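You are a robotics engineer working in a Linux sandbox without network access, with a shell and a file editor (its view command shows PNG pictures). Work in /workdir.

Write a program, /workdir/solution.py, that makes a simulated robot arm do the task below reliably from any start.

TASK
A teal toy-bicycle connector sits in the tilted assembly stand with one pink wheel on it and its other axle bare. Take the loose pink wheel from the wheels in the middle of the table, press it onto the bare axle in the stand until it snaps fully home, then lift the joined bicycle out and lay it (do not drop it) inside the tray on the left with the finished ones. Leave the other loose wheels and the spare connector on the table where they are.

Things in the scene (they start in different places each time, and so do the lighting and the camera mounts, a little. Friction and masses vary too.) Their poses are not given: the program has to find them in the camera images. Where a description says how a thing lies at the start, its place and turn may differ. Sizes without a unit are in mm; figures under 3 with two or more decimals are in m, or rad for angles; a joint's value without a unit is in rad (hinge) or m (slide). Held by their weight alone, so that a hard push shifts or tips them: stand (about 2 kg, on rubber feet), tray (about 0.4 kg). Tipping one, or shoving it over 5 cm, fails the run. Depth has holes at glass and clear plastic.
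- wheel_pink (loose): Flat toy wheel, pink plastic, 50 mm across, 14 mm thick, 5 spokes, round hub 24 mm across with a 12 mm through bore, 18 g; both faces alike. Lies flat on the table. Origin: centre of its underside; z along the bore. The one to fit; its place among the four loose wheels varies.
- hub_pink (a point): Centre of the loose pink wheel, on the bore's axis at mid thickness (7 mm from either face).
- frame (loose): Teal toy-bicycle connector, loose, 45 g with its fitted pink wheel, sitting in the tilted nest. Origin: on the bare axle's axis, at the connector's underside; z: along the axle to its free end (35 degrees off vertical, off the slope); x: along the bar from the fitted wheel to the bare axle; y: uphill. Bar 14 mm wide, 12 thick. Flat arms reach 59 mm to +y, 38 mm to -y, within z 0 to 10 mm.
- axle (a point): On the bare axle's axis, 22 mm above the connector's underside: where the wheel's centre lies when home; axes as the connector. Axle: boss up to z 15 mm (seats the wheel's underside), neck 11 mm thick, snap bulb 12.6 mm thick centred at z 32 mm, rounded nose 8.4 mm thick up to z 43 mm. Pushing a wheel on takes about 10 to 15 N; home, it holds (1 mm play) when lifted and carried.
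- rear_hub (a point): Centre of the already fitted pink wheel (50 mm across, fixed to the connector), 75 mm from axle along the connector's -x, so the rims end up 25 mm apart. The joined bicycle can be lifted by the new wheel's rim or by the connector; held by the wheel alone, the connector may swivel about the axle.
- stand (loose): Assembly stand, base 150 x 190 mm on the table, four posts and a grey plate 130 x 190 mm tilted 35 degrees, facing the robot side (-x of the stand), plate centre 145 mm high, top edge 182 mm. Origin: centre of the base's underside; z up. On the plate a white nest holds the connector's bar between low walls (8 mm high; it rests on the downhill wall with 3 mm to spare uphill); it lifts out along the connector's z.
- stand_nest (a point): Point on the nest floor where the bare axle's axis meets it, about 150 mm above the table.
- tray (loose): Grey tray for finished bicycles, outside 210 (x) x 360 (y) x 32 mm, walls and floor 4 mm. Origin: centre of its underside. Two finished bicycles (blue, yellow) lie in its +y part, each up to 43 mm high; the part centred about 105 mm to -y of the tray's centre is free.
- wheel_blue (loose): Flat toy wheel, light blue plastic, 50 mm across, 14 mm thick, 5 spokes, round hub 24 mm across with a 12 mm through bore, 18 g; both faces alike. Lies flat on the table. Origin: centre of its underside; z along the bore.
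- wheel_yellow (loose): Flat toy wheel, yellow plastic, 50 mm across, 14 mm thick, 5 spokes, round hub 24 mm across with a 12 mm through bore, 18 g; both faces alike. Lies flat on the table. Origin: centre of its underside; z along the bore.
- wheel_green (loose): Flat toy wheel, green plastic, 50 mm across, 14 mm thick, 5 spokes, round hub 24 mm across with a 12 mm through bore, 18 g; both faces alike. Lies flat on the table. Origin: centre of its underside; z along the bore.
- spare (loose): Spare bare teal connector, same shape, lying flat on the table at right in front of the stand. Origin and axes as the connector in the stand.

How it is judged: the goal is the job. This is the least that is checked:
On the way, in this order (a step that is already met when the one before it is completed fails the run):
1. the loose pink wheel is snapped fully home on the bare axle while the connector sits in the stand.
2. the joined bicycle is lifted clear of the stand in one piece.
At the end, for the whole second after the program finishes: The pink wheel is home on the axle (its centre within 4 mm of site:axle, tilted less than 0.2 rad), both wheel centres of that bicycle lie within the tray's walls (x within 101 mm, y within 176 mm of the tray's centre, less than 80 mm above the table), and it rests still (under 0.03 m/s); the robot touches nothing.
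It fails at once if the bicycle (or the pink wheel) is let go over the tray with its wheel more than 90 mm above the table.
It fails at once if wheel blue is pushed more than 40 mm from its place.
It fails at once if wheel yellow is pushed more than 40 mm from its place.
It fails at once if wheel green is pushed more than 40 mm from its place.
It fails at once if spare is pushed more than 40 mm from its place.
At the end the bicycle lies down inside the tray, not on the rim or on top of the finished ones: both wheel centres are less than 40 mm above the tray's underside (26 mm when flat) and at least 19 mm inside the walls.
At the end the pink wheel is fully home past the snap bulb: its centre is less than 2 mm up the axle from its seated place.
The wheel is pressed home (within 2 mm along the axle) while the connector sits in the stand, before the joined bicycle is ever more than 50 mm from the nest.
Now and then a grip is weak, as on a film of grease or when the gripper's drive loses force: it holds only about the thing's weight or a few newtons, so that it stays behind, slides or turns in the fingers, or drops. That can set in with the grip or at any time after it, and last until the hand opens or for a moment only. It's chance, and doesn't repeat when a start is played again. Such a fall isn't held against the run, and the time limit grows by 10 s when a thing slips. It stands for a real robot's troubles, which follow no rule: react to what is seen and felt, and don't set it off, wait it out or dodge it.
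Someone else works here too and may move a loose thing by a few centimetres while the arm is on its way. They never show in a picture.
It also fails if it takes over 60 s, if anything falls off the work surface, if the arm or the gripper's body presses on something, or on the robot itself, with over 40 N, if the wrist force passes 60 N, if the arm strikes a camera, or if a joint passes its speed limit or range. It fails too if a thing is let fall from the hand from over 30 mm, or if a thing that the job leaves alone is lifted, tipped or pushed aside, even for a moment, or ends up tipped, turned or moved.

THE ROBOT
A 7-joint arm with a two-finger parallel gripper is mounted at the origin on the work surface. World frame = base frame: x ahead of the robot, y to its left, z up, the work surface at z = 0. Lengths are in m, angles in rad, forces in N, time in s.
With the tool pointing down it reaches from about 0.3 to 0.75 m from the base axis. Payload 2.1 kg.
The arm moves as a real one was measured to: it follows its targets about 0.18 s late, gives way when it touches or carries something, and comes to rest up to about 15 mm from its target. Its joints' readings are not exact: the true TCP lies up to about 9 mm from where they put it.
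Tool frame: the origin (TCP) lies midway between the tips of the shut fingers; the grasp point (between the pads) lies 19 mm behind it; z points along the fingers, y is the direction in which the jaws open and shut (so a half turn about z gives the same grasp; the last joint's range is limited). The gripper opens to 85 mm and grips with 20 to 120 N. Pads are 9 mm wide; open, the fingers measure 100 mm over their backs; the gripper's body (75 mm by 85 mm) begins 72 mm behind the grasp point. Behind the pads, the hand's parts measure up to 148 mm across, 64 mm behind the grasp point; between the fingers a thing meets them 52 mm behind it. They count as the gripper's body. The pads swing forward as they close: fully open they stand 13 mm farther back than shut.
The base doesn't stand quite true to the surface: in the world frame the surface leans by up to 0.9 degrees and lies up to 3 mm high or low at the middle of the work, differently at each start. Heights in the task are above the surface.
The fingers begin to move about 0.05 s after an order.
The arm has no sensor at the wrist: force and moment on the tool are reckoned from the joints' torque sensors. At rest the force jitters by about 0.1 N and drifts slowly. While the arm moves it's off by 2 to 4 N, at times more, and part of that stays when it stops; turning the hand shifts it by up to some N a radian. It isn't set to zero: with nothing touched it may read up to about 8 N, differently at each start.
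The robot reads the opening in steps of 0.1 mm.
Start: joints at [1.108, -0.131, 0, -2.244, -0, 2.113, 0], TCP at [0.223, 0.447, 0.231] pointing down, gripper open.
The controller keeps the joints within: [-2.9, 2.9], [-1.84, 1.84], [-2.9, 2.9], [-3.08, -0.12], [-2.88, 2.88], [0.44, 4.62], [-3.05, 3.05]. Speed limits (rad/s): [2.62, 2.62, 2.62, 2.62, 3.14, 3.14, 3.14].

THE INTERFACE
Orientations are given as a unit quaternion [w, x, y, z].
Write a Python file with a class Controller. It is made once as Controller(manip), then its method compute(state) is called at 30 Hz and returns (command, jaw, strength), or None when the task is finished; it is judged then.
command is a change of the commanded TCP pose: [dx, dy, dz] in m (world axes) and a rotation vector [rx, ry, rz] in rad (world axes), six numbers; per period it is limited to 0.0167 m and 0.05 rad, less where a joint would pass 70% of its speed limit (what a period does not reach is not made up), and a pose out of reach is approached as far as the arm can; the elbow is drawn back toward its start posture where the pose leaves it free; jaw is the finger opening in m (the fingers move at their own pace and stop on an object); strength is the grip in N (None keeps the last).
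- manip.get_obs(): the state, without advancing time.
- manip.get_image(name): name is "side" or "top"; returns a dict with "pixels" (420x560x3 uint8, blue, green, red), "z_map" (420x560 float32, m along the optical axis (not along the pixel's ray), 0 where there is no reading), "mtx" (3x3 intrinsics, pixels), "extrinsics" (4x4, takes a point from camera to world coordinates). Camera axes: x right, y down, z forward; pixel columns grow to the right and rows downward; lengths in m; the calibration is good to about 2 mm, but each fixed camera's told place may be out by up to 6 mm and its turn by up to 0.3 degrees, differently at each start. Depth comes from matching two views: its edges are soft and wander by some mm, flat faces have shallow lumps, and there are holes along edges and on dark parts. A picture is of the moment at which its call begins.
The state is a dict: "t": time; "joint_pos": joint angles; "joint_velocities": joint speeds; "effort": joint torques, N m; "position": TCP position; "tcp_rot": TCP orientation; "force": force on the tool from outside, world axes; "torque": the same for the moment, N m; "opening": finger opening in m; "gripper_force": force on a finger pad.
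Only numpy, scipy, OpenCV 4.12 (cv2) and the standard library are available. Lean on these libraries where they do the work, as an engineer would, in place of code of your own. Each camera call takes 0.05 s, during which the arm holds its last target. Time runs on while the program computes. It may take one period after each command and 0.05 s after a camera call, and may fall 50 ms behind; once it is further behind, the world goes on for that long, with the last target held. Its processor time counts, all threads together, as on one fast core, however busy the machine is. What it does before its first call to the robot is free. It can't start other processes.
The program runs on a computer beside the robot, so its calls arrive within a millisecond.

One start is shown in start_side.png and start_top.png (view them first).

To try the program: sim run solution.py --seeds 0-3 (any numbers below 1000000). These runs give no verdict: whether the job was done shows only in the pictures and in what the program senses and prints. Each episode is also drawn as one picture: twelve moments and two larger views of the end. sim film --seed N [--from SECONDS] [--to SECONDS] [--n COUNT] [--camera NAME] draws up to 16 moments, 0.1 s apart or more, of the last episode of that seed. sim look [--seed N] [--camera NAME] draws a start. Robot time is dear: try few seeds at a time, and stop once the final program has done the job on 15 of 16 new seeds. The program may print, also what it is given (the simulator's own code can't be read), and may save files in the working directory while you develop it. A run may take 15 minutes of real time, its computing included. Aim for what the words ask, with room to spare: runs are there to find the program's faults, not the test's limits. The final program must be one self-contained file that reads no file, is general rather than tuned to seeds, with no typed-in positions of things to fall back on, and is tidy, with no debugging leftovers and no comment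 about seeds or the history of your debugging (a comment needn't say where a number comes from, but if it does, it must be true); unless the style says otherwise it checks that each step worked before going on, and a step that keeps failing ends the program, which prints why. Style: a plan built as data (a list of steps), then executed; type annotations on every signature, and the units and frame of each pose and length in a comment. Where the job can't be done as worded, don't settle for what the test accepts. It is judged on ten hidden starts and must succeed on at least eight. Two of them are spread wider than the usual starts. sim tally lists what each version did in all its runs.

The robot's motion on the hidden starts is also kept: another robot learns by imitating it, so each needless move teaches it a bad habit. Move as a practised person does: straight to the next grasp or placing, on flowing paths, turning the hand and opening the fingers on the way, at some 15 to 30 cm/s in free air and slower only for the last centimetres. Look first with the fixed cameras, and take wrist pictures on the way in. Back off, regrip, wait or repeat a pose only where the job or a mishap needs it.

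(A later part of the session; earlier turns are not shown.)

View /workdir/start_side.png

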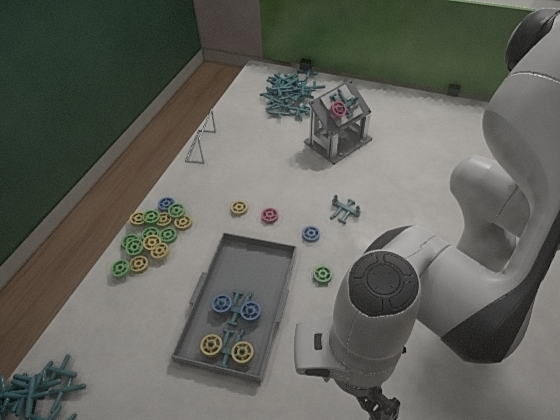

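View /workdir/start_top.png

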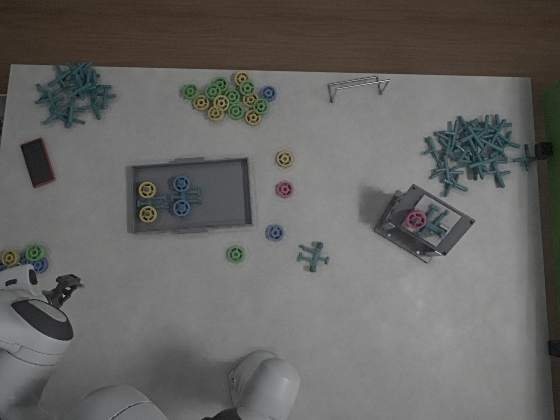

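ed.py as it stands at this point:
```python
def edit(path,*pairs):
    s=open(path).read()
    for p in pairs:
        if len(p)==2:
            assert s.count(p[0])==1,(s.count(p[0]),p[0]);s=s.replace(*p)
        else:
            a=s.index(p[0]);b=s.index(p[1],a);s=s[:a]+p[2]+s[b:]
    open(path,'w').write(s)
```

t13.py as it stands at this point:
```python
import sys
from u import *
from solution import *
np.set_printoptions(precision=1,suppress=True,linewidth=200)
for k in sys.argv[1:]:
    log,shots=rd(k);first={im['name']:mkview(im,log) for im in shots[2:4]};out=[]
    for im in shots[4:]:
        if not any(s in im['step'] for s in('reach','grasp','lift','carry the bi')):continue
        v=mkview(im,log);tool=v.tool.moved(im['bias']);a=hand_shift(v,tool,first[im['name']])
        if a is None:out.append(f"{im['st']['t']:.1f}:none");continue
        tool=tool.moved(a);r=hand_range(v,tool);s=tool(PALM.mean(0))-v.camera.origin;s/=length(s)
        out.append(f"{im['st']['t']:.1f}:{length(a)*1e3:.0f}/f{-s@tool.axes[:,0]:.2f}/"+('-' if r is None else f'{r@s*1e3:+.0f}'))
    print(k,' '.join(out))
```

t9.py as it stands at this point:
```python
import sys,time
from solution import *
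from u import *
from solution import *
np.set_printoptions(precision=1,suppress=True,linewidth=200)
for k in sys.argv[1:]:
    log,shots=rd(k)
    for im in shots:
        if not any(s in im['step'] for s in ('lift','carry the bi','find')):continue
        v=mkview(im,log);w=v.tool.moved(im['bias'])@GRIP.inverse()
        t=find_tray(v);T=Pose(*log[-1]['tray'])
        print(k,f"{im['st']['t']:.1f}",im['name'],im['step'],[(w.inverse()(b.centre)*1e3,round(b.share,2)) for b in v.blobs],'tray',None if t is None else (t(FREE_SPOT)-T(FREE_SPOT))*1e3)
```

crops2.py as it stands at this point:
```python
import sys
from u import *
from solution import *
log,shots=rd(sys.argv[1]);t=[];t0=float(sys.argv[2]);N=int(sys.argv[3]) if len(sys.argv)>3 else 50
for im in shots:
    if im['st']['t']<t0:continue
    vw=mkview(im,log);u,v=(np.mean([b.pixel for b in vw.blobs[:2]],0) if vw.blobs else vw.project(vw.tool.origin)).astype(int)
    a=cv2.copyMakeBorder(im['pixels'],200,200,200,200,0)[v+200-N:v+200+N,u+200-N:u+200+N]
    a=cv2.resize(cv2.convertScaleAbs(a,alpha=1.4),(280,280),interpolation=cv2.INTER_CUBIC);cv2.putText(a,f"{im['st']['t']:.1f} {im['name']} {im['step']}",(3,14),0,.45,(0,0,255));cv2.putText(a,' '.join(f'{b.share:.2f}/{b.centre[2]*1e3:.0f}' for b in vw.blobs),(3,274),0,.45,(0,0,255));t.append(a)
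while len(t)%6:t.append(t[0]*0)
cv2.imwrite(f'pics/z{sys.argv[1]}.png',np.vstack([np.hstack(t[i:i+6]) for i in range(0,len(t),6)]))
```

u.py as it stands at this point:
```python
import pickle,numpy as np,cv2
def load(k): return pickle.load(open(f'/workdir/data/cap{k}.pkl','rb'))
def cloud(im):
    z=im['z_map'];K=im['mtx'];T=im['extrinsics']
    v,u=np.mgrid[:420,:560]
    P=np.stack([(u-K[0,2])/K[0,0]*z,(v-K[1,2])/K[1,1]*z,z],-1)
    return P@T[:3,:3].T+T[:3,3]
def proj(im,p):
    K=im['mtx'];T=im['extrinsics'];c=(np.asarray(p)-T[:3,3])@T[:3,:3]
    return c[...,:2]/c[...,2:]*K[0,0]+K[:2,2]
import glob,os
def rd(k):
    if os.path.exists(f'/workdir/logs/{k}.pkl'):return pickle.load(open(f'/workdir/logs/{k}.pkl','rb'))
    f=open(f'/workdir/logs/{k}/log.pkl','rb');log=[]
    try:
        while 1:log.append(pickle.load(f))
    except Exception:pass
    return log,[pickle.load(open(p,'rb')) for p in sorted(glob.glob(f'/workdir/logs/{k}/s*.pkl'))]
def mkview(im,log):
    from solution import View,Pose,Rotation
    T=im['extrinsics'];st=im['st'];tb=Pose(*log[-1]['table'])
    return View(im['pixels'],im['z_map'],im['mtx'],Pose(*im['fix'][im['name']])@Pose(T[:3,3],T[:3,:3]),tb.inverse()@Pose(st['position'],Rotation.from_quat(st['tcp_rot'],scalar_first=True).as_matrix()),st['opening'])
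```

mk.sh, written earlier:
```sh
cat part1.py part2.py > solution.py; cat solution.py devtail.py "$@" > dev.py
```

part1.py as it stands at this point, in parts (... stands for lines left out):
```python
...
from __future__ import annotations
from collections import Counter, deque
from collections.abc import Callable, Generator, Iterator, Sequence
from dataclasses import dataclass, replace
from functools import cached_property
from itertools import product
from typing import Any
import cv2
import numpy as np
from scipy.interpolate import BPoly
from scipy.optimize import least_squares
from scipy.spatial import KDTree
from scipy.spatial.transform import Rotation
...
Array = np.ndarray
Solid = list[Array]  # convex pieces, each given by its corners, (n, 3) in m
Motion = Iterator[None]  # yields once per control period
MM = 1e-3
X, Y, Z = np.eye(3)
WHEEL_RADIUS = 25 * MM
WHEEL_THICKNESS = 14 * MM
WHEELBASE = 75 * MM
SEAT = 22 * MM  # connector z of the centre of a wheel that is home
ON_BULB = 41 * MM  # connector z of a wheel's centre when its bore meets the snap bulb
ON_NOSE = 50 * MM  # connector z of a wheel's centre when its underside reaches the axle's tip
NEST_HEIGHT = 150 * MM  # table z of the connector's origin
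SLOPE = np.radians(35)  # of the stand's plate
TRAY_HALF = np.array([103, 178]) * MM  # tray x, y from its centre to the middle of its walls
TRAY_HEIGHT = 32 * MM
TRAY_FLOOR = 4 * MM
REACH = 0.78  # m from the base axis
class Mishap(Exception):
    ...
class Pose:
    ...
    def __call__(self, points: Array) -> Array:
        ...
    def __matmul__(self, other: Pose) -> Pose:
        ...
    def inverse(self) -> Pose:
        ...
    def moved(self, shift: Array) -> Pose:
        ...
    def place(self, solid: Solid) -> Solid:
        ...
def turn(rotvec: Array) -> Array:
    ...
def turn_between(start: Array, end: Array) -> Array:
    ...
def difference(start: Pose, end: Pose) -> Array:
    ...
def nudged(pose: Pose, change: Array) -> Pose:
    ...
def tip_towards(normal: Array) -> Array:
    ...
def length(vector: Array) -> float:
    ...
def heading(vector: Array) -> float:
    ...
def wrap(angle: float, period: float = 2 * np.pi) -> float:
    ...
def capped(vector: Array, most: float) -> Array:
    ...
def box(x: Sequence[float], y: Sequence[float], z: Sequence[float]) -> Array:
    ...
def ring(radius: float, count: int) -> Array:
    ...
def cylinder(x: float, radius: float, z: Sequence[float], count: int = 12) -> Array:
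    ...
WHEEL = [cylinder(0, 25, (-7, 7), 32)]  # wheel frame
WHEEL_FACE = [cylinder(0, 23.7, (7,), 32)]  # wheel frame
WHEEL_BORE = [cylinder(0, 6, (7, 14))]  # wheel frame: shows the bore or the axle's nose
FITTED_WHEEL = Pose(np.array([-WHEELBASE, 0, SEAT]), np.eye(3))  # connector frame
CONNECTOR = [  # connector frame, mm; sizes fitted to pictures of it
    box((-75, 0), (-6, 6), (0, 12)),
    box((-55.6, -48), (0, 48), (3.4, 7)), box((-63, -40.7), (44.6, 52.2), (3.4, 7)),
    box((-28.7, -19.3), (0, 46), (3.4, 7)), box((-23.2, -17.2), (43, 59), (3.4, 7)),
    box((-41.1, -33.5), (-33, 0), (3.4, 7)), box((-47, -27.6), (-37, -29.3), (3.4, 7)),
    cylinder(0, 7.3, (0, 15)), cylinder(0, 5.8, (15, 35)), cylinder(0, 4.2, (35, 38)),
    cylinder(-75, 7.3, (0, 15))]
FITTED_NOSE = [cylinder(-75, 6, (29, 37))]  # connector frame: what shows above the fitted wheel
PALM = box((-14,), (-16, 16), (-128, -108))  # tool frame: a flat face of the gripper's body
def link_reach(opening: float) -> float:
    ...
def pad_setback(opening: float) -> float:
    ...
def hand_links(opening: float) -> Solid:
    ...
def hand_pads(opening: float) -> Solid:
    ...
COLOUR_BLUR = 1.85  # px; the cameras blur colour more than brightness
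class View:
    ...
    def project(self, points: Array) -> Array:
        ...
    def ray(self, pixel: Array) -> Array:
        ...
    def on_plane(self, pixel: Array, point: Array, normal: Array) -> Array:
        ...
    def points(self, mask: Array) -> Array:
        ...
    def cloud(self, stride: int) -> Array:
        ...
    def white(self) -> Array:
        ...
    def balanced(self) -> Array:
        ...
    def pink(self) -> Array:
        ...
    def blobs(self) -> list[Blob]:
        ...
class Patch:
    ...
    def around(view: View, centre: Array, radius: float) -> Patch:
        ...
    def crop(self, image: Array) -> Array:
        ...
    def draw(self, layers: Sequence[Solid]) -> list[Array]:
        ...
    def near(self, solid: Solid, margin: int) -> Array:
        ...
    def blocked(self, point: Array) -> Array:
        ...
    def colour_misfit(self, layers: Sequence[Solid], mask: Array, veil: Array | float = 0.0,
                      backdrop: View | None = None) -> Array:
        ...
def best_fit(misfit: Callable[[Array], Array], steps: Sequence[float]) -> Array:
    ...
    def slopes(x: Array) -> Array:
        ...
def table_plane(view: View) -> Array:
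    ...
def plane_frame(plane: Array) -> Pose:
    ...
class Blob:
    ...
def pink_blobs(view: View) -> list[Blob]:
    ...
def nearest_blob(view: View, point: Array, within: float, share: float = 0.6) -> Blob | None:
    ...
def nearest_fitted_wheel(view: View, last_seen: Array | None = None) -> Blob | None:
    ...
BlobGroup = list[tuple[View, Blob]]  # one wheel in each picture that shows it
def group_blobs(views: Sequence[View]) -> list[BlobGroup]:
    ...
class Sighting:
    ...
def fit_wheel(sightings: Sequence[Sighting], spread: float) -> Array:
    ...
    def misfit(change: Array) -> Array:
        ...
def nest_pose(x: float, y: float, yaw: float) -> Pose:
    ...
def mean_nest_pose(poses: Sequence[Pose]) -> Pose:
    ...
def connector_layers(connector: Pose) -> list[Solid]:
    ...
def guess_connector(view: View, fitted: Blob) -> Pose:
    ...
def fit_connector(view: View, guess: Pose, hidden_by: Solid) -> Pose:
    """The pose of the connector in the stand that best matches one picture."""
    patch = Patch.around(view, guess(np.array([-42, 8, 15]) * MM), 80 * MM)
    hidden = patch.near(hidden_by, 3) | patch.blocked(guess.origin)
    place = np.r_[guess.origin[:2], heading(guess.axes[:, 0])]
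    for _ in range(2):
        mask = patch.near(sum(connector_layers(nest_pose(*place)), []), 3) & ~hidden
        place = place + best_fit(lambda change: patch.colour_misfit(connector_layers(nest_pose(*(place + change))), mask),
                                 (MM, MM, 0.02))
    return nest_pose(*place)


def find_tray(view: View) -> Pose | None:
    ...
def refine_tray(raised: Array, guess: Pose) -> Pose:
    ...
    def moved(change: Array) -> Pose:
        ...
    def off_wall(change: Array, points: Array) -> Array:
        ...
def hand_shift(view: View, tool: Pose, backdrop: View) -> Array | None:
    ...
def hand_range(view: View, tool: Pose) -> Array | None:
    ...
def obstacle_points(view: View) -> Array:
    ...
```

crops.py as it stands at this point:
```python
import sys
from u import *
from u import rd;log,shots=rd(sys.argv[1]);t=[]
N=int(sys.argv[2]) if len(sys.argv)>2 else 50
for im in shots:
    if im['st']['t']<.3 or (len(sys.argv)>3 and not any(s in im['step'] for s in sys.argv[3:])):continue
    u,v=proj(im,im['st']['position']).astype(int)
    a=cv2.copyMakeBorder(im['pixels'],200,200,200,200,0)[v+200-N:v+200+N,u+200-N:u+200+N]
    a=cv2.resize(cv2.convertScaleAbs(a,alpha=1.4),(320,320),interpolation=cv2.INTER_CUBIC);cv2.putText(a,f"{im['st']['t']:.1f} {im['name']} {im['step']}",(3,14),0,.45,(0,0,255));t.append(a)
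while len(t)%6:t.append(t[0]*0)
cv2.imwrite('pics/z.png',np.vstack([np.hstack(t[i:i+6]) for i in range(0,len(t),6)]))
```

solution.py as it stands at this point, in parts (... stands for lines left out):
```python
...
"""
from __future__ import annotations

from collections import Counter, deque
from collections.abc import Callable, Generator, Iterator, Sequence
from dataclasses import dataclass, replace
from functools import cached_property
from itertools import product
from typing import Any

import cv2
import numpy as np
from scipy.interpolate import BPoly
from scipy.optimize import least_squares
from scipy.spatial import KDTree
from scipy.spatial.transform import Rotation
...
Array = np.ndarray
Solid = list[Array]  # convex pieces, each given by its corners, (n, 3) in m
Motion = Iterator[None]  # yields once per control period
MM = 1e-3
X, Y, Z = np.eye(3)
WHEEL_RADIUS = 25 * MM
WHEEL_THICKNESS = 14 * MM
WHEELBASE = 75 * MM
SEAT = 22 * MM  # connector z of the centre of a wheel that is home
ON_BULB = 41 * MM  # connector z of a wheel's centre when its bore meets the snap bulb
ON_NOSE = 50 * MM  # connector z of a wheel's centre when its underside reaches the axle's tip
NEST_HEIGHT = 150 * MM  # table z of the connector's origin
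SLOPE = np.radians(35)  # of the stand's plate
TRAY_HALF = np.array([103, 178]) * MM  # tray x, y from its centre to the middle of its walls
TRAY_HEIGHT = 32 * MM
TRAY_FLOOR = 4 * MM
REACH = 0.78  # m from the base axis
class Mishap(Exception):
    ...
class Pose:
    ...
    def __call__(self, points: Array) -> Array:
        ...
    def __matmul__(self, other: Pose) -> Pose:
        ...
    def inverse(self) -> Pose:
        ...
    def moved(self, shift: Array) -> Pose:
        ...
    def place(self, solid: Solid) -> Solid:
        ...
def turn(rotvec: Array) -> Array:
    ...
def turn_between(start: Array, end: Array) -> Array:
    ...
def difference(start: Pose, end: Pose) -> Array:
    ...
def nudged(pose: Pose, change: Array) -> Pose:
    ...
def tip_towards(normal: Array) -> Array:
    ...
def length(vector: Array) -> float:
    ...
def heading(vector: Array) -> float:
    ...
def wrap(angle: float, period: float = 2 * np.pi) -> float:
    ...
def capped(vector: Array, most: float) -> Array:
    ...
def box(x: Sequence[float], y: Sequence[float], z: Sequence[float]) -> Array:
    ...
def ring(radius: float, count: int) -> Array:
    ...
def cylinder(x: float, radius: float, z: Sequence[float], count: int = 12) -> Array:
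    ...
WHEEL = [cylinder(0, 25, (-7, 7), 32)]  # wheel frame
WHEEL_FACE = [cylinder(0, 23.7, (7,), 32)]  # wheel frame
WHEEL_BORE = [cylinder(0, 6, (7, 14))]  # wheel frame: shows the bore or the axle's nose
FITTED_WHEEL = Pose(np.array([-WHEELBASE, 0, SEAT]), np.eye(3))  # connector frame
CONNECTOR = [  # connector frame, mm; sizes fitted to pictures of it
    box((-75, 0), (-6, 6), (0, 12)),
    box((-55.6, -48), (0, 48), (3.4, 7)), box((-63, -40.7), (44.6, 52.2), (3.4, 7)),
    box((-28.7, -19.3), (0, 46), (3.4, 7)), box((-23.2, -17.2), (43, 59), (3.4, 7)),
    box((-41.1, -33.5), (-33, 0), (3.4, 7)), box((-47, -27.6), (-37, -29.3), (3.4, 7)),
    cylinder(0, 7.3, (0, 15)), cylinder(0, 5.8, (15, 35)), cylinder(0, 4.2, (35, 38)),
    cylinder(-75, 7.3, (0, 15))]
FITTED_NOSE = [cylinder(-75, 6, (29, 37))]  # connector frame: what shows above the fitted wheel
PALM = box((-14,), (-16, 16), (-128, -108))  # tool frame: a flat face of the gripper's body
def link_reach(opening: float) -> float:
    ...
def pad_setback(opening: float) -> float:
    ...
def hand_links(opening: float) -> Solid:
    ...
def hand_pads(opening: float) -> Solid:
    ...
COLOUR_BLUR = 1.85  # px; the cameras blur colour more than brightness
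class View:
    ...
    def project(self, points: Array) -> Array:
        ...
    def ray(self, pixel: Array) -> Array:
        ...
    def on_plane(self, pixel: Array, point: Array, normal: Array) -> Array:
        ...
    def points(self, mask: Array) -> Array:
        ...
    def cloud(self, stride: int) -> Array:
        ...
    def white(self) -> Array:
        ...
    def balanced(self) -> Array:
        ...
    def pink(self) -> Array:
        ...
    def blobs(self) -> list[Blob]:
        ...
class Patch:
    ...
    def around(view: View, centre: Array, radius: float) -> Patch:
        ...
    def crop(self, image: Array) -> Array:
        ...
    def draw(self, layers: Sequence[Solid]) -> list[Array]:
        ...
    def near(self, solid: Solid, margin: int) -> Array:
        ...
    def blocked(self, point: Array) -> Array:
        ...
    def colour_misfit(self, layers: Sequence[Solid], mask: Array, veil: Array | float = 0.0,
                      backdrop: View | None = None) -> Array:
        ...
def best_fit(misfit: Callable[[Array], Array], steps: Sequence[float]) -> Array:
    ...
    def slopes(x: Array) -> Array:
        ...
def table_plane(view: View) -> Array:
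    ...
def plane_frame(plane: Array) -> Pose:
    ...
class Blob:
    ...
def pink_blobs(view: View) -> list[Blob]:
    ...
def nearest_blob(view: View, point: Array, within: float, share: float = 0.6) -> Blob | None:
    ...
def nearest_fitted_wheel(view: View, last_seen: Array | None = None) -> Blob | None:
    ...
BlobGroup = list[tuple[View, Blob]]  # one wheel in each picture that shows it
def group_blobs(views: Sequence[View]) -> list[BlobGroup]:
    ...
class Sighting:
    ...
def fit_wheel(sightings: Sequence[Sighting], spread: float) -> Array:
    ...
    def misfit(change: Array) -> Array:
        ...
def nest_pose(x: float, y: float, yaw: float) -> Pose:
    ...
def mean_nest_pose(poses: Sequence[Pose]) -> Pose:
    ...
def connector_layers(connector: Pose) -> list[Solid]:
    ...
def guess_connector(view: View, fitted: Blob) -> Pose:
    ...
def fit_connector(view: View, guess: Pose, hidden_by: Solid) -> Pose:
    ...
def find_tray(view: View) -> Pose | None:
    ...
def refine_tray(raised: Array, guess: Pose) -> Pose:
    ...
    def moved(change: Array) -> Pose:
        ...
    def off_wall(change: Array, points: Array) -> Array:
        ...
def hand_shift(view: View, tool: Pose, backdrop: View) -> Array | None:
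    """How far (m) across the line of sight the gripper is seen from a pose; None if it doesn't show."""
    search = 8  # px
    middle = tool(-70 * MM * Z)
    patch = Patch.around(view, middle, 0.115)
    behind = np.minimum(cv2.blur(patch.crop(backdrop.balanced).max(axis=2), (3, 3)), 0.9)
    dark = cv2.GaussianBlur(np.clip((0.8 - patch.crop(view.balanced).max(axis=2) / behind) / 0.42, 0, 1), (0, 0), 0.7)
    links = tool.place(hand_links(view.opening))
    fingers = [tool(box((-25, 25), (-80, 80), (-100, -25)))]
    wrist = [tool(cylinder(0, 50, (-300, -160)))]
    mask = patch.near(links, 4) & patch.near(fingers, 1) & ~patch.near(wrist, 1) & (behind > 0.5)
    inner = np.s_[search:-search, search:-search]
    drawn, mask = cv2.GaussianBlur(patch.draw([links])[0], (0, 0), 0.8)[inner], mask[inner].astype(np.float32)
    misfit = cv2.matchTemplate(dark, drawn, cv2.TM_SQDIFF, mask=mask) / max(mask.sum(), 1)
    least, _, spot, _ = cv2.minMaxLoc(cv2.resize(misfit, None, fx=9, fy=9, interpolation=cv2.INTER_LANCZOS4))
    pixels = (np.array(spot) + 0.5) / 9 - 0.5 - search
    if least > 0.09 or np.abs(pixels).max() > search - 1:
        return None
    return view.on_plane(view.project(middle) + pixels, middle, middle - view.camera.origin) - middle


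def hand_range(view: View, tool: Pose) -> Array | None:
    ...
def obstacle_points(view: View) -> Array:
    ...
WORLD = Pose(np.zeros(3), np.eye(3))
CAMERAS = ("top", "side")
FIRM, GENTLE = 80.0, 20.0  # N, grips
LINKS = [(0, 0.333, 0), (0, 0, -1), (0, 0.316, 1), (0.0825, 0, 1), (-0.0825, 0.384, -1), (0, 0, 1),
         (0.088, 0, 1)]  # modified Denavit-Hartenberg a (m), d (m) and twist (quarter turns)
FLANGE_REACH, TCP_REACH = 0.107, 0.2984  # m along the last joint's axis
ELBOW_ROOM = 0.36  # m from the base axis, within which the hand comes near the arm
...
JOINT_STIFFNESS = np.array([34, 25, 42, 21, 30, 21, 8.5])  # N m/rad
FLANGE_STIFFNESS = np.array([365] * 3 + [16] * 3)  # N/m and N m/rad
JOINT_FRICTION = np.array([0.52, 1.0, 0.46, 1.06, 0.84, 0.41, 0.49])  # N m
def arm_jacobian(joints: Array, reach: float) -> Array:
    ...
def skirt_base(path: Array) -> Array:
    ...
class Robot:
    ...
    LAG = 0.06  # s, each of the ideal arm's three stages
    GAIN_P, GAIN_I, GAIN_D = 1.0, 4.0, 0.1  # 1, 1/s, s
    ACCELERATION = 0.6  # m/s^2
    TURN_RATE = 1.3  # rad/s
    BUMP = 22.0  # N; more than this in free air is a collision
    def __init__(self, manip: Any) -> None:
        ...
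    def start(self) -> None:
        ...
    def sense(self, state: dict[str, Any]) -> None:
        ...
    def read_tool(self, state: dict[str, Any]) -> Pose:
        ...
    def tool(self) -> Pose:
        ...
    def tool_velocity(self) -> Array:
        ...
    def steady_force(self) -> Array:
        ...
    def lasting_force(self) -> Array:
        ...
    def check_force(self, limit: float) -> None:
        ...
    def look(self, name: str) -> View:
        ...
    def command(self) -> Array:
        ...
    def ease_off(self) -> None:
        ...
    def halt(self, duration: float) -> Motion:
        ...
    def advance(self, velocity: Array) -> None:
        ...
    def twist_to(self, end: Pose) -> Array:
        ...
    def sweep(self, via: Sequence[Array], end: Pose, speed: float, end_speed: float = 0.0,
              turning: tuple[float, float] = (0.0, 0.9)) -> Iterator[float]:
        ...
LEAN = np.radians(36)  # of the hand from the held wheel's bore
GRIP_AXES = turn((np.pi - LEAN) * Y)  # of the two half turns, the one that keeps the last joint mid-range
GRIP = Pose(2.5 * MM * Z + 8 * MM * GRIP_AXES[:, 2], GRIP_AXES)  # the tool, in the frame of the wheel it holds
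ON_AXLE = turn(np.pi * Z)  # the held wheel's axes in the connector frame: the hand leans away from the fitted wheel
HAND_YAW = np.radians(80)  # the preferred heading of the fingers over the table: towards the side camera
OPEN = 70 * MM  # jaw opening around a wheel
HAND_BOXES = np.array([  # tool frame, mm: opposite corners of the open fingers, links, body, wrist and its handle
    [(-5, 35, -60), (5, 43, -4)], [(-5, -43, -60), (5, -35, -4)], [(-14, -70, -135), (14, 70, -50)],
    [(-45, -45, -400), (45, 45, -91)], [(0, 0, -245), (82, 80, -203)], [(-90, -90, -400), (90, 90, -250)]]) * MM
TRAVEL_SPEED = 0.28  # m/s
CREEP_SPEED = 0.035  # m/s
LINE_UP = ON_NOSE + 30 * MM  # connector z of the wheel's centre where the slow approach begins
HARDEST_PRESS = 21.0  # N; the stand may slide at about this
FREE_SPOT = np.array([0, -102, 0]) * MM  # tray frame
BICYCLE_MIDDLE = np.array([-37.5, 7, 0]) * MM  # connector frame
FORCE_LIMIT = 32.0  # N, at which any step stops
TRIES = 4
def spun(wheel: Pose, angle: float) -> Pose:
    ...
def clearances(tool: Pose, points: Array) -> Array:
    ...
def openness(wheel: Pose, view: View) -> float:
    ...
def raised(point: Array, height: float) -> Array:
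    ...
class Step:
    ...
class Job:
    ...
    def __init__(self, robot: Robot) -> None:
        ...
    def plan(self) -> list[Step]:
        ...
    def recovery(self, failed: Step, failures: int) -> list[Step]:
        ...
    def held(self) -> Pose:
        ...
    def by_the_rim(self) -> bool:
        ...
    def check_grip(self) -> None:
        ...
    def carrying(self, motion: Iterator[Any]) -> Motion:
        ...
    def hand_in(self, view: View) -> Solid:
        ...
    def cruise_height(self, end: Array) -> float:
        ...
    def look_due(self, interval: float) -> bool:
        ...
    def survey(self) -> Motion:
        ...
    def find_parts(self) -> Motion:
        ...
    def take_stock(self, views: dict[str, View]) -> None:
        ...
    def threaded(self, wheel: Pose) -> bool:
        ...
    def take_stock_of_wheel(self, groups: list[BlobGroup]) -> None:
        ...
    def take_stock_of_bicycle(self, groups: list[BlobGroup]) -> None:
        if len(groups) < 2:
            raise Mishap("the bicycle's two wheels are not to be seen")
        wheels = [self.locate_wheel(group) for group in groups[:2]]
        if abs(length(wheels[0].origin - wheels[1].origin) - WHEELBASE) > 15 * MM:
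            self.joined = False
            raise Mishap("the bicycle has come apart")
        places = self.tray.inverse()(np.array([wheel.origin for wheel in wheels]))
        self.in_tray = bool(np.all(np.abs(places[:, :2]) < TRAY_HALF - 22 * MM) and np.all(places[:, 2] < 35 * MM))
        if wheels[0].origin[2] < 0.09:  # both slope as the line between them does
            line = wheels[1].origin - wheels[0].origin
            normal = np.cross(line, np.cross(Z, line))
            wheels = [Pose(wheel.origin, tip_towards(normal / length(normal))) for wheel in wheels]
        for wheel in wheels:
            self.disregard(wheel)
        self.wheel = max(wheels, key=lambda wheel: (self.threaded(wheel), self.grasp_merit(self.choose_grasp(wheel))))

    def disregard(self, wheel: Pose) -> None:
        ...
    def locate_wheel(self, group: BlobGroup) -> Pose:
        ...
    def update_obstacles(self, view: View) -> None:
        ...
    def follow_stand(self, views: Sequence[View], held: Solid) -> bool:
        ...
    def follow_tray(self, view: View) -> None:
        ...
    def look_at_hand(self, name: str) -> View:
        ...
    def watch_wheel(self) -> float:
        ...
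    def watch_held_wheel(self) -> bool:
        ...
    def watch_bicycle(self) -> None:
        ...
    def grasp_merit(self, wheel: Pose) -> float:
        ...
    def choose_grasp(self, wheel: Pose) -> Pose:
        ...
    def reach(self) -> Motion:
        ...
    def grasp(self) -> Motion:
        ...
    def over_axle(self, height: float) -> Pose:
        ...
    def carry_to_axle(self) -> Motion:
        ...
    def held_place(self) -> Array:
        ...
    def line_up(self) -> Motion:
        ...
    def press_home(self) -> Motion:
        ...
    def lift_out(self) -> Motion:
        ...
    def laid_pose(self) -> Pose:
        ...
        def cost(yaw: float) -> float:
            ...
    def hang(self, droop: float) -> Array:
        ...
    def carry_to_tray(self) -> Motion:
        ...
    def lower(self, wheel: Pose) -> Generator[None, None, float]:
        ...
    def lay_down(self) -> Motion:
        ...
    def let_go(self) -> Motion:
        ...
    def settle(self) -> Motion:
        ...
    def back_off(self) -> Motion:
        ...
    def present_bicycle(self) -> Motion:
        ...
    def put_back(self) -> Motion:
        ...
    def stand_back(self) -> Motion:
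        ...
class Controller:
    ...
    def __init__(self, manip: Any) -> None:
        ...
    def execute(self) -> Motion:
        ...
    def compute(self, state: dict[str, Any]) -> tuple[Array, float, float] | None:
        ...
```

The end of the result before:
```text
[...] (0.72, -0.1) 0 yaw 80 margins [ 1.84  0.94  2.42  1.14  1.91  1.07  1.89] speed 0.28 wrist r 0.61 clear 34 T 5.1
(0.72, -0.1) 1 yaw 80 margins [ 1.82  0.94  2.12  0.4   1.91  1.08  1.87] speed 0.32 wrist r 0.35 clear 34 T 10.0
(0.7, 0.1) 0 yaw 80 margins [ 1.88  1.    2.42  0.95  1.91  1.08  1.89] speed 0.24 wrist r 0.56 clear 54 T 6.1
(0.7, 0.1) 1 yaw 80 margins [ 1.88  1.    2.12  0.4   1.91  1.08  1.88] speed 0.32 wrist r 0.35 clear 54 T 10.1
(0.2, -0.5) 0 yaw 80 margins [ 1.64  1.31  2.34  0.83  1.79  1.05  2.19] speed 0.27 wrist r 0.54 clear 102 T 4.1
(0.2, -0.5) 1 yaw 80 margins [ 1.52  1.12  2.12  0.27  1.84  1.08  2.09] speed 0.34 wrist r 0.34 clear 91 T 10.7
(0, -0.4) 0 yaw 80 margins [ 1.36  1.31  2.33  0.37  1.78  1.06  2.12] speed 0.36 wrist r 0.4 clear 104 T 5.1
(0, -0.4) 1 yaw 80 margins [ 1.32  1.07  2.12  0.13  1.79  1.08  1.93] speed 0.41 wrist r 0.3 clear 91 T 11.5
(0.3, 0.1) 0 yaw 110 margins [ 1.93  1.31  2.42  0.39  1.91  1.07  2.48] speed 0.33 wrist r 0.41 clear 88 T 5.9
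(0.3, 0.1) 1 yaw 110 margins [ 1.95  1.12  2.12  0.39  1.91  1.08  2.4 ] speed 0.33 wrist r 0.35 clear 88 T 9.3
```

```bash
cd /workdir && export OPENBLAS_NUM_THREADS=1 && python3 - <<'E'
from ed import edit
edit('part1.py',("from itertools import product","from itertools import combinations, product"),
("    misfit = cv2.matchTemplate(dark, drawn, cv2.TM_SQDIFF, mask=mask) / max(mask.sum(), 1)\n","    if mask.sum() < 200:\n        return None\n    misfit = cv2.matchTemplate(dark, drawn, cv2.TM_SQDIFF, mask=mask) / mask.sum()\n"))
edit('part2.py',
("        if len(groups) < 2:\n","        places = self.tray",'''        seen = [self.locate_wheel(group) for group in groups]
        wheels = next((pair for pair in combinations(seen, 2)
                       if abs(length(pair[0].origin - pair[1].origin) - WHEELBASE) < 15 * MM), None)
        if wheels is None:
            fitted = self.connector(FITTED_WHEEL.origin)
            if len(seen) > 1 and any(length(wheel.origin - fitted) < 10 * MM for wheel in seen):
                self.joined = False
            raise Mishap("the bicycle is not to be seen in one piece")
'''),("places[:, 2] < 35 * MM","places[:, 2] < 38 * MM"))
E
sh mk.sh; python3 t13.py 19 20; awk 'length>120{print FILENAME":"FNR": "length}' part1.py part2.py; python3 -m pyflakes solution.py 2>&1 | head; sed -n '/^# -* the job/,$p' part2.py | head -330
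```

```text
19 2.9:2/f-0.95/-10 3.2:1/f-0.90/-6 3.5:2/f-0.88/-2 3.8:1/f-0.88/+4 12.3:6/f-0.93/-3 12.6:1/f-0.93/+1 12.9:1/f-0.93/-0 13.2:1/f-0.93/+1 15.8:3/f-0.88/-2 16.9:4/f-0.91/-2
20 2.4:3/f-0.91/-4 2.7:1/f-0.96/-2 3.0:1/f-0.95/-0 3.2:1/f-0.93/+2 3.5:0/f-0.93/-1 11.7:3/f-0.95/+4 13.1:5/f-0.82/-3
part1.py:463: 122
# ---------------------------------------------------------------- the job

LEAN = np.radians(36)  # of the hand from the held wheel's bore
GRIP_AXES = turn((np.pi - LEAN) * Y)  # of the two half turns, the one that keeps the last joint mid-range
GRIP = Pose(2.5 * MM * Z + 8 * MM * GRIP_AXES[:, 2], GRIP_AXES)  # the tool, in the frame of the wheel it holds
ON_AXLE = turn(np.pi * Z)  # the held wheel's axes in the connector frame: the hand leans away from the fitted wheel
HAND_YAW = np.radians(80)  # the preferred heading of the fingers over the table: towards the side camera
OPEN = 70 * MM  # jaw opening around a wheel
HAND_BOXES = np.array([  # tool frame, mm: opposite corners of the open fingers, links, body, wrist and its handle
    [(-5, 35, -60), (5, 43, -4)], [(-5, -43, -60), (5, -35, -4)], [(-14, -70, -135), (14, 70, -50)],
    [(-45, -45, -400), (45, 45, -91)], [(0, 0, -245), (82, 80, -203)], [(-90, -90, -400), (90, 90, -250)]]) * MM
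TRAVEL_SPEED = 0.28  # m/s
CREEP_SPEED = 0.035  # m/s
LINE_UP = ON_NOSE + 30 * MM  # connector z of the wheel's centre where the slow approach begins
HARDEST_PRESS = 21.0  # N; the stand may slide at about this
FREE_SPOT = np.array([0, -102, 0]) * MM  # tray frame
BICYCLE_MIDDLE = np.array([-37.5, 7, 0]) * MM  # connector frame
FORCE_LIMIT = 32.0  # N, at which any step stops
TRIES = 4


def spun(wheel: Pose, angle: float) -> Pose:
    """A wheel's frame turned about its bore (rad)."""
    return Pose(wheel.origin, wheel.axes @ turn(angle * Z))


def clearances(tool: Pose, points: Array) -> Array:
    """Distance (m) from the open hand to each of some points."""
    local = tool.inverse()(points)
    outside = np.maximum(HAND_BOXES[:, 0] - local[:, None], local[:, None] - HAND_BOXES[:, 1]).clip(min=0)
    return np.linalg.norm(outside, axis=2).min(axis=1)


def openness(wheel: Pose, view: View) -> float:
    """Angle (rad) between the hand that holds a wheel and a camera's line of sight to it."""
    sight = wheel.origin - view.camera.origin
    return float(np.arccos((wheel @ GRIP).axes[:, 2] @ sight / length(sight)))


def raised(point: Array, height: float) -> Array:
    """A point lifted to at least a height (m)."""
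    return np.r_[point[:2], max(point[2], height)]


@dataclass(frozen=True)
class Step:
    name: str
    run: Callable[[], Motion]
    time_limit: float = 8.0  # s


class Job:
    """What is known about the scene, the steps of the job, and the plans made of them."""

    connector: Pose  # where it sits in the stand
    tray: Pose
    wheel: Pose  # the wheel to take hold of; x is where the fingers will point
    first_views: dict[str, View]
    swivel: float  # rad, of the carried connector about the held wheel's bore
    droop: float  # rad, by which the carried bicycle hangs down from the held wheel
    width: float  # m, the jaw opening of the present hold
    resting_place: Pose  # where the loose wheel last lay on the table
    spot: Pose  # where the held wheel is to lie in the tray

    def __init__(self, robot: Robot) -> None:
        self.robot = robot
        self.grip = GRIP  # the tool in the held wheel's frame
        self.obstacles = np.zeros((0, 3))  # m
        self.on_axle = False  # the wheel is threaded on the axle in the stand
        self.joined = False  # it has been pressed home
        self.in_tray = False  # the bicycle has been seen lying in the tray
        self.aloft = False  # opening the hand would let something fall
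        self.last_look = 0.0  # s

    # ---- plans

    def plan(self) -> list[Step]:
        """The steps that are left, given what is known."""
        if self.in_tray:
            return []
        steps = []
        if not self.aloft:
            steps += [Step("reach for the wheel", self.reach), Step("grasp the wheel", self.grasp)]
        if not self.joined and not self.on_axle:
            steps += [Step("carry the wheel to the axle", self.carry_to_axle),
                      Step("line the wheel up", self.line_up)]
        if not self.joined:
            steps += [Step("press the wheel home", self.press_home)]
        if not (self.joined and self.aloft):
            steps += [Step("lift the bicycle out", self.lift_out)]
        return steps + [Step("carry the bicycle to the tray", self.carry_to_tray),
                        Step("lay the bicycle down", self.lay_down),
                        Step("let go", self.let_go),
                        Step("find the parts", self.find_parts)]

    def recovery(self, failed: Step, failures: int) -> list[Step]:
        """The steps that lead from a failed step to a known state, from which to plan again."""
        let_go, find_parts = Step("let go", self.let_go), Step("find the parts", self.find_parts)
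        if failed.run == self.survey:
            return [failed]
        if failed.run == self.find_parts:
            return [Step("stand back", self.stand_back), find_parts]
        if not self.aloft:
            return [let_go, find_parts]
        self.width = self.robot.opening
        if self.width < 2 * MM:  # the hand is empty
            self.aloft = False
            return [Step("let things settle", self.settle), find_parts]
        if self.joined:
            return [Step("look at the bicycle", self.present_bicycle)]
        if failures == 1 and self.by_the_rim:
            return [Step("back off", self.back_off)]
        return [Step("put the wheel back", self.put_back), let_go, find_parts]

    # ---- the hand

    @property
    def held(self) -> Pose:
        """The pose of the wheel in the hand."""
        return self.robot.tool @ self.grip.inverse()

    @property
    def by_the_rim(self) -> bool:
        """Whether the jaws stand as they do across a wheel; they read a little less than it measures."""
        return 40 * MM < self.robot.opening < 54 * MM

    def check_grip(self) -> None:
        if self.robot.opening < self.width - min(6 * MM, self.width / 2):
            raise Mishap("it slipped from the fingers")

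    def carrying(self, motion: Iterator[Any]) -> Motion:
        """A motion during which the wheel must stay in the hand."""
        for _ in motion:
            yield
            self.check_grip()

    def hand_in(self, view: View) -> Solid:
        """The parts of the gripper that may hide a wheel between the fingers in a picture."""
        opening = max(view.opening, 2 * WHEEL_RADIUS)
        tool = view.tool.moved(self.robot.bias)
        near_pad = hand_pads(opening)[int(tool.inverse()(view.camera.origin)[1] > 0)]
        return tool.place([near_pad, *hand_links(opening)])

    def cruise_height(self, end: Array) -> float:
        """The height (m) for a path's control points, so that the way to a point (m) is clear."""
        line = np.linspace(self.robot.goal.origin, end, 20)[:, :2]
        if length(line[-1] - line[0]) < 0.08:
            return 0.0
        stand = self.connector(BICYCLE_MIDDLE)[:2]
        return 0.3 if np.linalg.norm(line - stand, axis=1).min() < 0.15 else 0.15

    # ---- looking

    def look_due(self, interval: float) -> bool:
        """Whether this long (s) has passed since the last look on the move."""
        due = self.robot.time - self.last_look > interval
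        if due:
            self.last_look = self.robot.time
        return due

    def survey(self) -> Motion:
        """Locate everything, and shift the cameras so that they agree on the connector's place."""
        robot = self.robot
        robot.start()
        yield
        views, poses = {name: robot.look(name) for name in CAMERAS}, {}
        for name, view in views.items():
            fitted = nearest_fitted_wheel(view)
            if fitted:
                poses[name] = fit_connector(view, guess_connector(view, fitted), [])
        if not poses:
            raise Mishap("no pink wheel is to be seen in the stand")
        self.connector = mean_nest_pose(list(poses.values()))
        for name, pose in poses.items():
            shift = self.connector(BICYCLE_MIDDLE) - pose(BICYCLE_MIDDLE)
            robot.camera_fix[name] = robot.camera_fix[name].moved(shift)
            views[name] = replace(views[name], camera=views[name].camera.moved(shift))
        self.first_views = views
        tray = find_tray(views["top"]) or find_tray(views["side"])
        if tray is None:
            raise Mishap("the tray is not to be seen")
        self.tray = tray
        self.take_stock(views)

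    def find_parts(self) -> Motion:
        self.take_stock({name: self.robot.look(name) for name in CAMERAS})
        yield

    def take_stock(self, views: dict[str, View]) -> None:
        """Tell from the pink wheels how far the job has come and which wheel to take hold of."""
        self.update_obstacles(views["top"])
        self.follow_tray(views["top"])
        groups = group_blobs(list(views.values()))
        if self.joined:
            self.take_stock_of_bicycle(groups)
        else:
            self.follow_stand(list(views.values()), [])
            self.take_stock_of_wheel(groups)
        self.on_axle = self.threaded(self.wheel)

    def threaded(self, wheel: Pose) -> bool:
        """Whether a wheel is on the axle in the stand."""
        place = self.connector.inverse()(wheel.origin)
        return length(place[:2]) < 12 * MM and SEAT - 12 * MM < place[2] < ON_NOSE + 5 * MM

    def take_stock_of_wheel(self, groups: list[BlobGroup]) -> None:
        fitted = self.connector(FITTED_WHEEL.origin)
        loose = [group for group in groups if length(group[0][1].centre - fitted) > 0.025]
        if not loose:
            raise Mishap("the loose pink wheel is not to be seen")
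        self.wheel = self.locate_wheel(loose[0])
        self.disregard(self.wheel)
        if self.wheel.origin[2] < WHEEL_THICKNESS:
            self.resting_place = self.wheel

    def take_stock_of_bicycle(self, groups: list[BlobGroup]) -> None:
        seen = [self.locate_wheel(group) for group in groups]
        wheels = next((pair for pair in combinations(seen, 2)
                       if abs(length(pair[0].origin - pair[1].origin) - WHEELBASE) < 15 * MM), None)
        if wheels is None:
            fitted = self.connector(FITTED_WHEEL.origin)
            if len(seen) > 1 and any(length(wheel.origin - fitted) < 10 * MM for wheel in seen):
                self.joined = False
            raise Mishap("the bicycle is not to be seen in one piece")
        places = self.tray.inverse()(np.array([wheel.origin for wheel in wheels]))
        self.in_tray = bool(np.all(np.abs(places[:, :2]) < TRAY_HALF - 22 * MM) and np.all(places[:, 2] < 38 * MM))
        if wheels[0].origin[2] < 0.09:  # both slope as the line between them does
            line = wheels[1].origin - wheels[0].origin
            normal = np.cross(line, np.cross(Z, line))
            wheels = [Pose(wheel.origin, tip_towards(normal / length(normal))) for wheel in wheels]
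        for wheel in wheels:
            self.disregard(wheel)
        self.wheel = max(wheels, key=lambda wheel: (self.threaded(wheel), self.grasp_merit(self.choose_grasp(wheel))))

    def disregard(self, wheel: Pose) -> None:
        """Take a wheel's own points out of the obstacles."""
        self.obstacles = self.obstacles[np.linalg.norm(self.obstacles - wheel.origin, axis=1) > 36 * MM]

    def locate_wheel(self, group: BlobGroup) -> Pose:
        """The pose of a wheel, taken to lie along the plate if it is on the stand, and level elsewhere."""
        view, blob = max(group, key=lambda seen: seen[1].share)
        if blob.centre[2] > 0.09:
            wheel = Pose(blob.centre, self.connector.axes)
            for _ in range(2):
                sightings = [Sighting(view, wheel, self.hand_in(view)) for view, _ in group]
                wheel = Pose(wheel(fit_wheel(sightings, 7 * MM)), wheel.axes)
            return wheel
        floor = TRAY_FLOOR * np.all(np.abs(self.tray.inverse()(blob.centre)[:2]) < TRAY_HALF)
        lying = floor + (SEAT if self.joined else WHEEL_THICKNESS / 2)
        height = lying if blob.centre[2] < lying + 5 * MM else blob.centre[2] + 2 * MM  # depth sinks in between spokes
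        return Pose(view.on_plane(blob.pixel, height * Z, Z), np.eye(3))

    def update_obstacles(self, view: View) -> None:
        """Take the obstacles from a picture, and keep the known ones that the arm hides in it."""
        seen = obstacle_points(view)
        seen = seen[clearances(view.tool.moved(self.robot.bias), seen) > 0.04]
        columns, rows = np.clip(view.project(self.obstacles), 0, np.array(view.depth.shape[::-1]) - 1).astype(int).T
        hidden = view.depth[rows, columns] < view.camera.inverse()(self.obstacles)[:, 2] - 0.05
        self.obstacles = np.vstack([seen, self.obstacles[hidden]])

    def follow_stand(self, views: Sequence[View], held: Solid) -> bool:
        """Locate the connector again if its fitted wheel is no longer where it was; return whether so."""
        fitted = self.connector @ FITTED_WHEEL
        guesses = []
        for view in views:
            blob = nearest_fitted_wheel(view, fitted.origin)
            if blob:
                guesses.append((view, view.on_plane(blob.pixel, fitted.origin, Z) - fitted.origin))
        if not guesses or min(length(shift) for _, shift in guesses) < 3.5 * MM:
            return False
        found = mean_nest_pose([fit_connector(view, self.connector.moved(shift), self.hand_in(view) + held)
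                                for view, shift in guesses])
        moved = length(found.origin - self.connector.origin) > 3 * MM
        self.connector = found if moved else self.connector
        return moved

    def follow_tray(self, view: View) -> None:
        """Take the tray's pose from a picture if that shows it to have been moved."""
        tray = find_tray(view)
        if tray and length(tray(FREE_SPOT) - self.tray(FREE_SPOT)) > 12 * MM:
            self.tray = tray

    def look_at_hand(self, name: str) -> View:
        """Take a picture, and correct the arm's readings by where it shows the gripper."""
        robot = self.robot
        view = robot.look(name)
        across = hand_shift(view, view.tool.moved(robot.bias), self.first_views[name])
        if across is not None:
            along = hand_range(view, view.tool.moved(robot.bias + across)) if name == "side" else None
            robot.bias = robot.bias + 0.8 * across + (0 if along is None else 0.5 * along)
        return view

    def watch_wheel(self) -> float:
        """Find the hand and the wheel it reaches for again; return how far (m) that has moved."""
        for name in reversed(CAMERAS):
            view = self.look_at_hand(name)
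            blob = nearest_blob(view, self.wheel.origin, 0.04 if self.joined or self.on_axle else 0.1)
            if blob:
                guess = Pose(view.on_plane(blob.pixel, self.wheel.origin, self.wheel.axes[:, 2]), self.wheel.axes)
                found = guess(fit_wheel([Sighting(view, guess, self.hand_in(view))], 10 * MM))
                moved, self.wheel = length(found - self.wheel.origin), Pose(found, guess.axes)
                return moved
        return 0.0

    def watch_held_wheel(self) -> bool:
        """Correct the held wheel's place by where the cameras see it; return whether the stand moved."""
        robot = self.robot
        views = {name: robot.look(name) for name in CAMERAS}
        stand_moved = self.follow_stand(list(views.values()), self.held.place(WHEEL))
        for _ in range(3):
            sightings = []
            for name, view in views.items():
                wheel = view.tool.moved(robot.bias) @ self.grip.inverse()
                if nearest_blob(view, wheel.origin, 25 * MM, 0.35):
                    sightings.append(Sighting(view, wheel, self.hand_in(view), self.first_views[name]))
            if not sightings:
                raise Mishap("the held wheel is not to be seen")
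            offset = fit_wheel(sightings, 4.5 * MM)
            misread = capped(offset, 5 * MM)  # any more is put down to the wheel's place in the fingers
            robot.bias = robot.bias + sightings[0].wheel.axes @ misread
            self.grip = self.grip.moved(misread - offset)
            if length(offset) < 5 * MM:
                break
        return stand_moved

    def watch_bicycle(self) -> None:
        """See how the carried bicycle hangs, and whether the tray is still in its place."""
        robot = self.robot
        for name in reversed(CAMERAS):
            view = self.look_at_hand(name)
```

```bash
cd /workdir && export OPENBLAS_NUM_THREADS=1 && sed -n 463p part1.py && python3 - <<'E'
from ed import edit
edit('part1.py',("        place = place + best_fit(lambda change: patch.colour_misfit(connector_layers(nest_pose(*(place + change))), mask),\n                                 (MM, MM, 0.02))\n",
"        place = place + best_fit(\n            lambda change: patch.colour_misfit(connector_layers(nest_pose(*(place + change))), mask), (MM, MM, 0.02))\n"))
E
sh mk.sh weak.py; cat > faults.json <<'E'
{"first":21,"list":[{"step":"line","after":0.3,"jaw":52,"for":0.35}]}
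E
sim run dev.py --seeds 17;  cat > faults.json <<'E'
{"first":22,"list":[{"step":"lift","after":0.0,"jaw":49.3,"force":1.2,"for":1.5}]}
E
sim run dev.py --seeds 18; python3 t9.py 19 20 22; python3 crops2.py 22 8
```

View /workdir/pics/z22.png

```text
        place = place + best_fit(lambda change: patch.colour_misfit(connector_layers(nest_pose(*(place + change))), mask),
seed 17: ran (22.68 s, 0.08 s of it while the program computed)
  peaks (forces smoothed over 0.04 s; joint_speed as a share of its limit): {'wrist_N': 11.36, 'joint_speed': 0.38}
  printed:
    log 21
    fault {'step': 'line', 'after': 0.3, 'jaw': 52, 'for': 0.35}
    inject at 7.2
    7.8 s, could not line the wheel up: it slipped from the fingers
    21.4 s, the bicycle lies in the tray.
seed 17 drawn, picture: /workdir/pics/film_37_17.png
1 run
seed 18: ran (20.32 s, 0.08 s of it while the program computed)
  peaks (forces smoothed over 0.04 s; joint_speed as a share of its limit): {'wrist_N': 12.41, 'joint_speed': 0.38}; upsets: ['wheel_pink was moved 35 mm at 2.4 s']
  printed:
    log 22
    fault {'step': 'lift', 'after': 0.0, 'jaw': 49.3, 'force': 1.2, 'for': 1.5}
    inject at 9.9
    11.6 s, could not lift the bicycle out: it slipped from the fingers
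    19.0 s, the bicycle lies in the tray.
seed 18 drawn, picture: /workdir/pics/film_38_18.png
1 run
19 11.2 top find the parts [(array([-206.7, -161.7,  -94.4]), np.float64(1.31)), (array([-278.2, -138.2,  -89.6]), np.float64(1.29))] tray [-1.9 -0.4  0. ]
19 11.3 side find the parts [(array([-205.3, -160.5,  -71.8]), np.float64(0.64))] tray [-2.1  6.7  0. ]
19 15.8 side lift the bicycle out [(array([ 3.9, -1.2,  6.6]), np.float64(1.16)), (array([ 28.8,  64.8, -17.9]), np.float64(1.09))] tray [-2.5  6.1  0. ]
19 16.9 side carry the bicycle to the tray [(array([10. , -0.1,  4. ]), np.float64(1.31)), (array([ 38.8,  68.2, -15.1]), np.float64(1.31))] tray None
19 19.4 top find the parts [(array([ 33.6,  76.1, -62. ]), np.float64(1.14))] tray None
19 19.4 side find the parts [(array([  3.5,   0.9, -69.9]), np.float64(1.3)), (array([ 35.5,  73.1, -67.1]), np.float64(1.22))] tray [-3.1  4.3  0. ]
20 11.7 side lift the bicycle out [(array([-0.2,  2.8, -2.1]), np.float64(1.02)), (array([-11.5,  77.2,  -6.8]), np.float64(0.98))] tray [-3.2  0.6  0. ]
20 13.1 side carry the bicycle to the tray [(array([ 0.6,  4.6, -0.3]), np.float64(1.12)), (array([-15. ,  78.1, -11.7]), np.float64(1.25))] tray None
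20 15.2 top find the parts [] tray None
20 15.2 side find the parts [(array([ -2. ,   2.4, -67.9]), np.float64(1.25)), (array([-14.6,  76.8, -72.7]), np.float64(1.27))] tray None
22 12.4 top find the parts [] tray [ 2.4 -0.2  0. ]
22 12.5 side find the parts [(array([ -93.3,   25.6, -210.7]), np.float64(1.1)), (array([-167.8,   44.3, -210.7]), np.float64(1.14))] tray [ 0.1 -1.7  0. ]
22 16.0 side lift the bicycle out [(array([-40.2,  68.3,  -7.8]), np.float64(1.05)), (array([0.2, 2. , 1.3]), np.float64(1.01))] tray [ 0.7 -1.6  0. ]
22 16.9 side carry the bicycle to the tray [(array([-34.7,  71.7,  -1.5]), np.float64(1.23)), (array([ 1.7,  1.2, -2.6]), np.float64(0.93))] tray None
22 18.9 top find the parts [] tray None
22 18.9 side find the parts [(array([-34.9,  70.5, -71.4]), np.float64(1.26)), (array([ -0.3,   2.4, -69.2]), np.float64(1.2))] tray None
```

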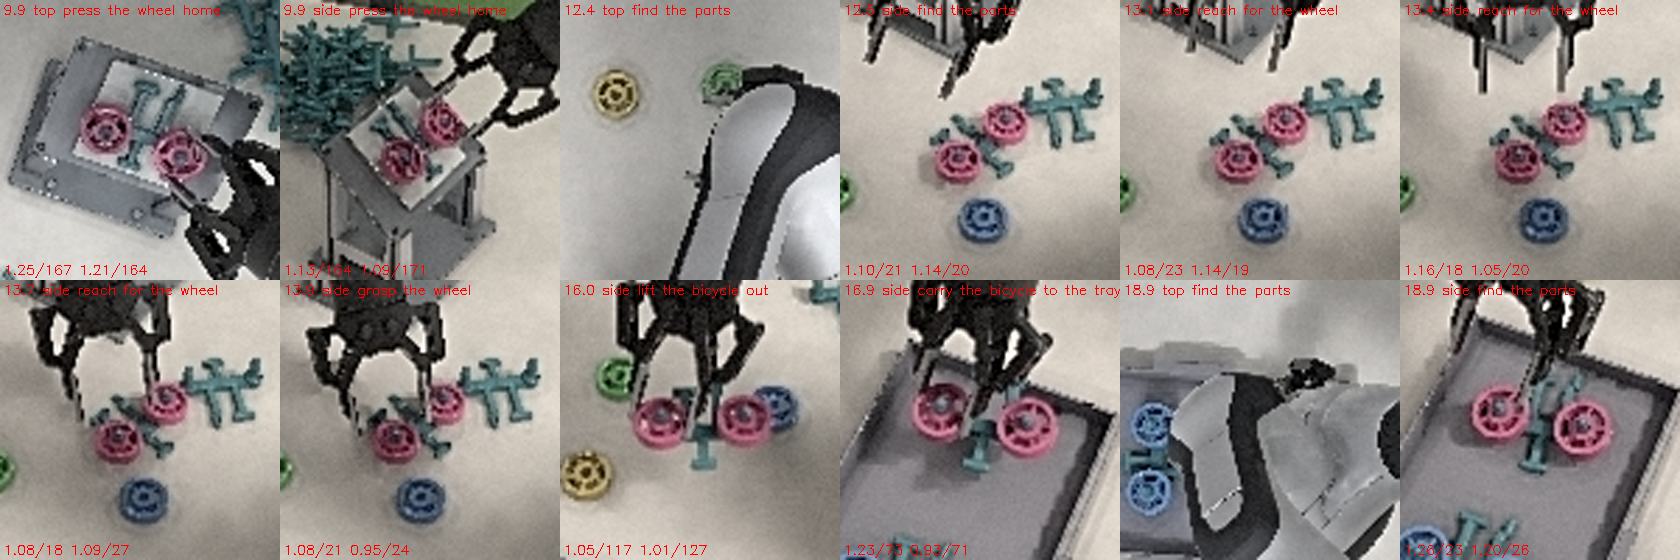

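```bash
cd /workdir && export OPENBLAS_NUM_THREADS=1 && cat > t18.py <<'E'
from u import *
from solution import *
exec(open('t8.py').read().split('for k')[0])
T=[]
for k in range(12):
    m=M(load(k));r=Robot(m);r.sense(m.get_obs());j=Job(r);list(j.survey());v=j.first_views['top']
    g=np.stack(np.meshgrid(np.arange(-120,121),np.arange(-200,201)),-1)*1e-3;p=j.tray(np.dstack([g,np.full(g.shape[:2],.01)]));uv=v.project(p).astype(np.float32)
    a=cv2.convertScaleAbs(cv2.remap(v.pixels,uv[...,0],uv[...,1],cv2.INTER_CUBIC),alpha=1.5)
    for y in(-176,-105,-40,-20):a[200+y,::4]=(0,0,255)
    T.append(a)
cv2.imwrite('pics/z.png',np.vstack([np.hstack(T[:6]),np.hstack(T[6:])]))
E
python3 t18.py
```

View /workdir/pics/z.png

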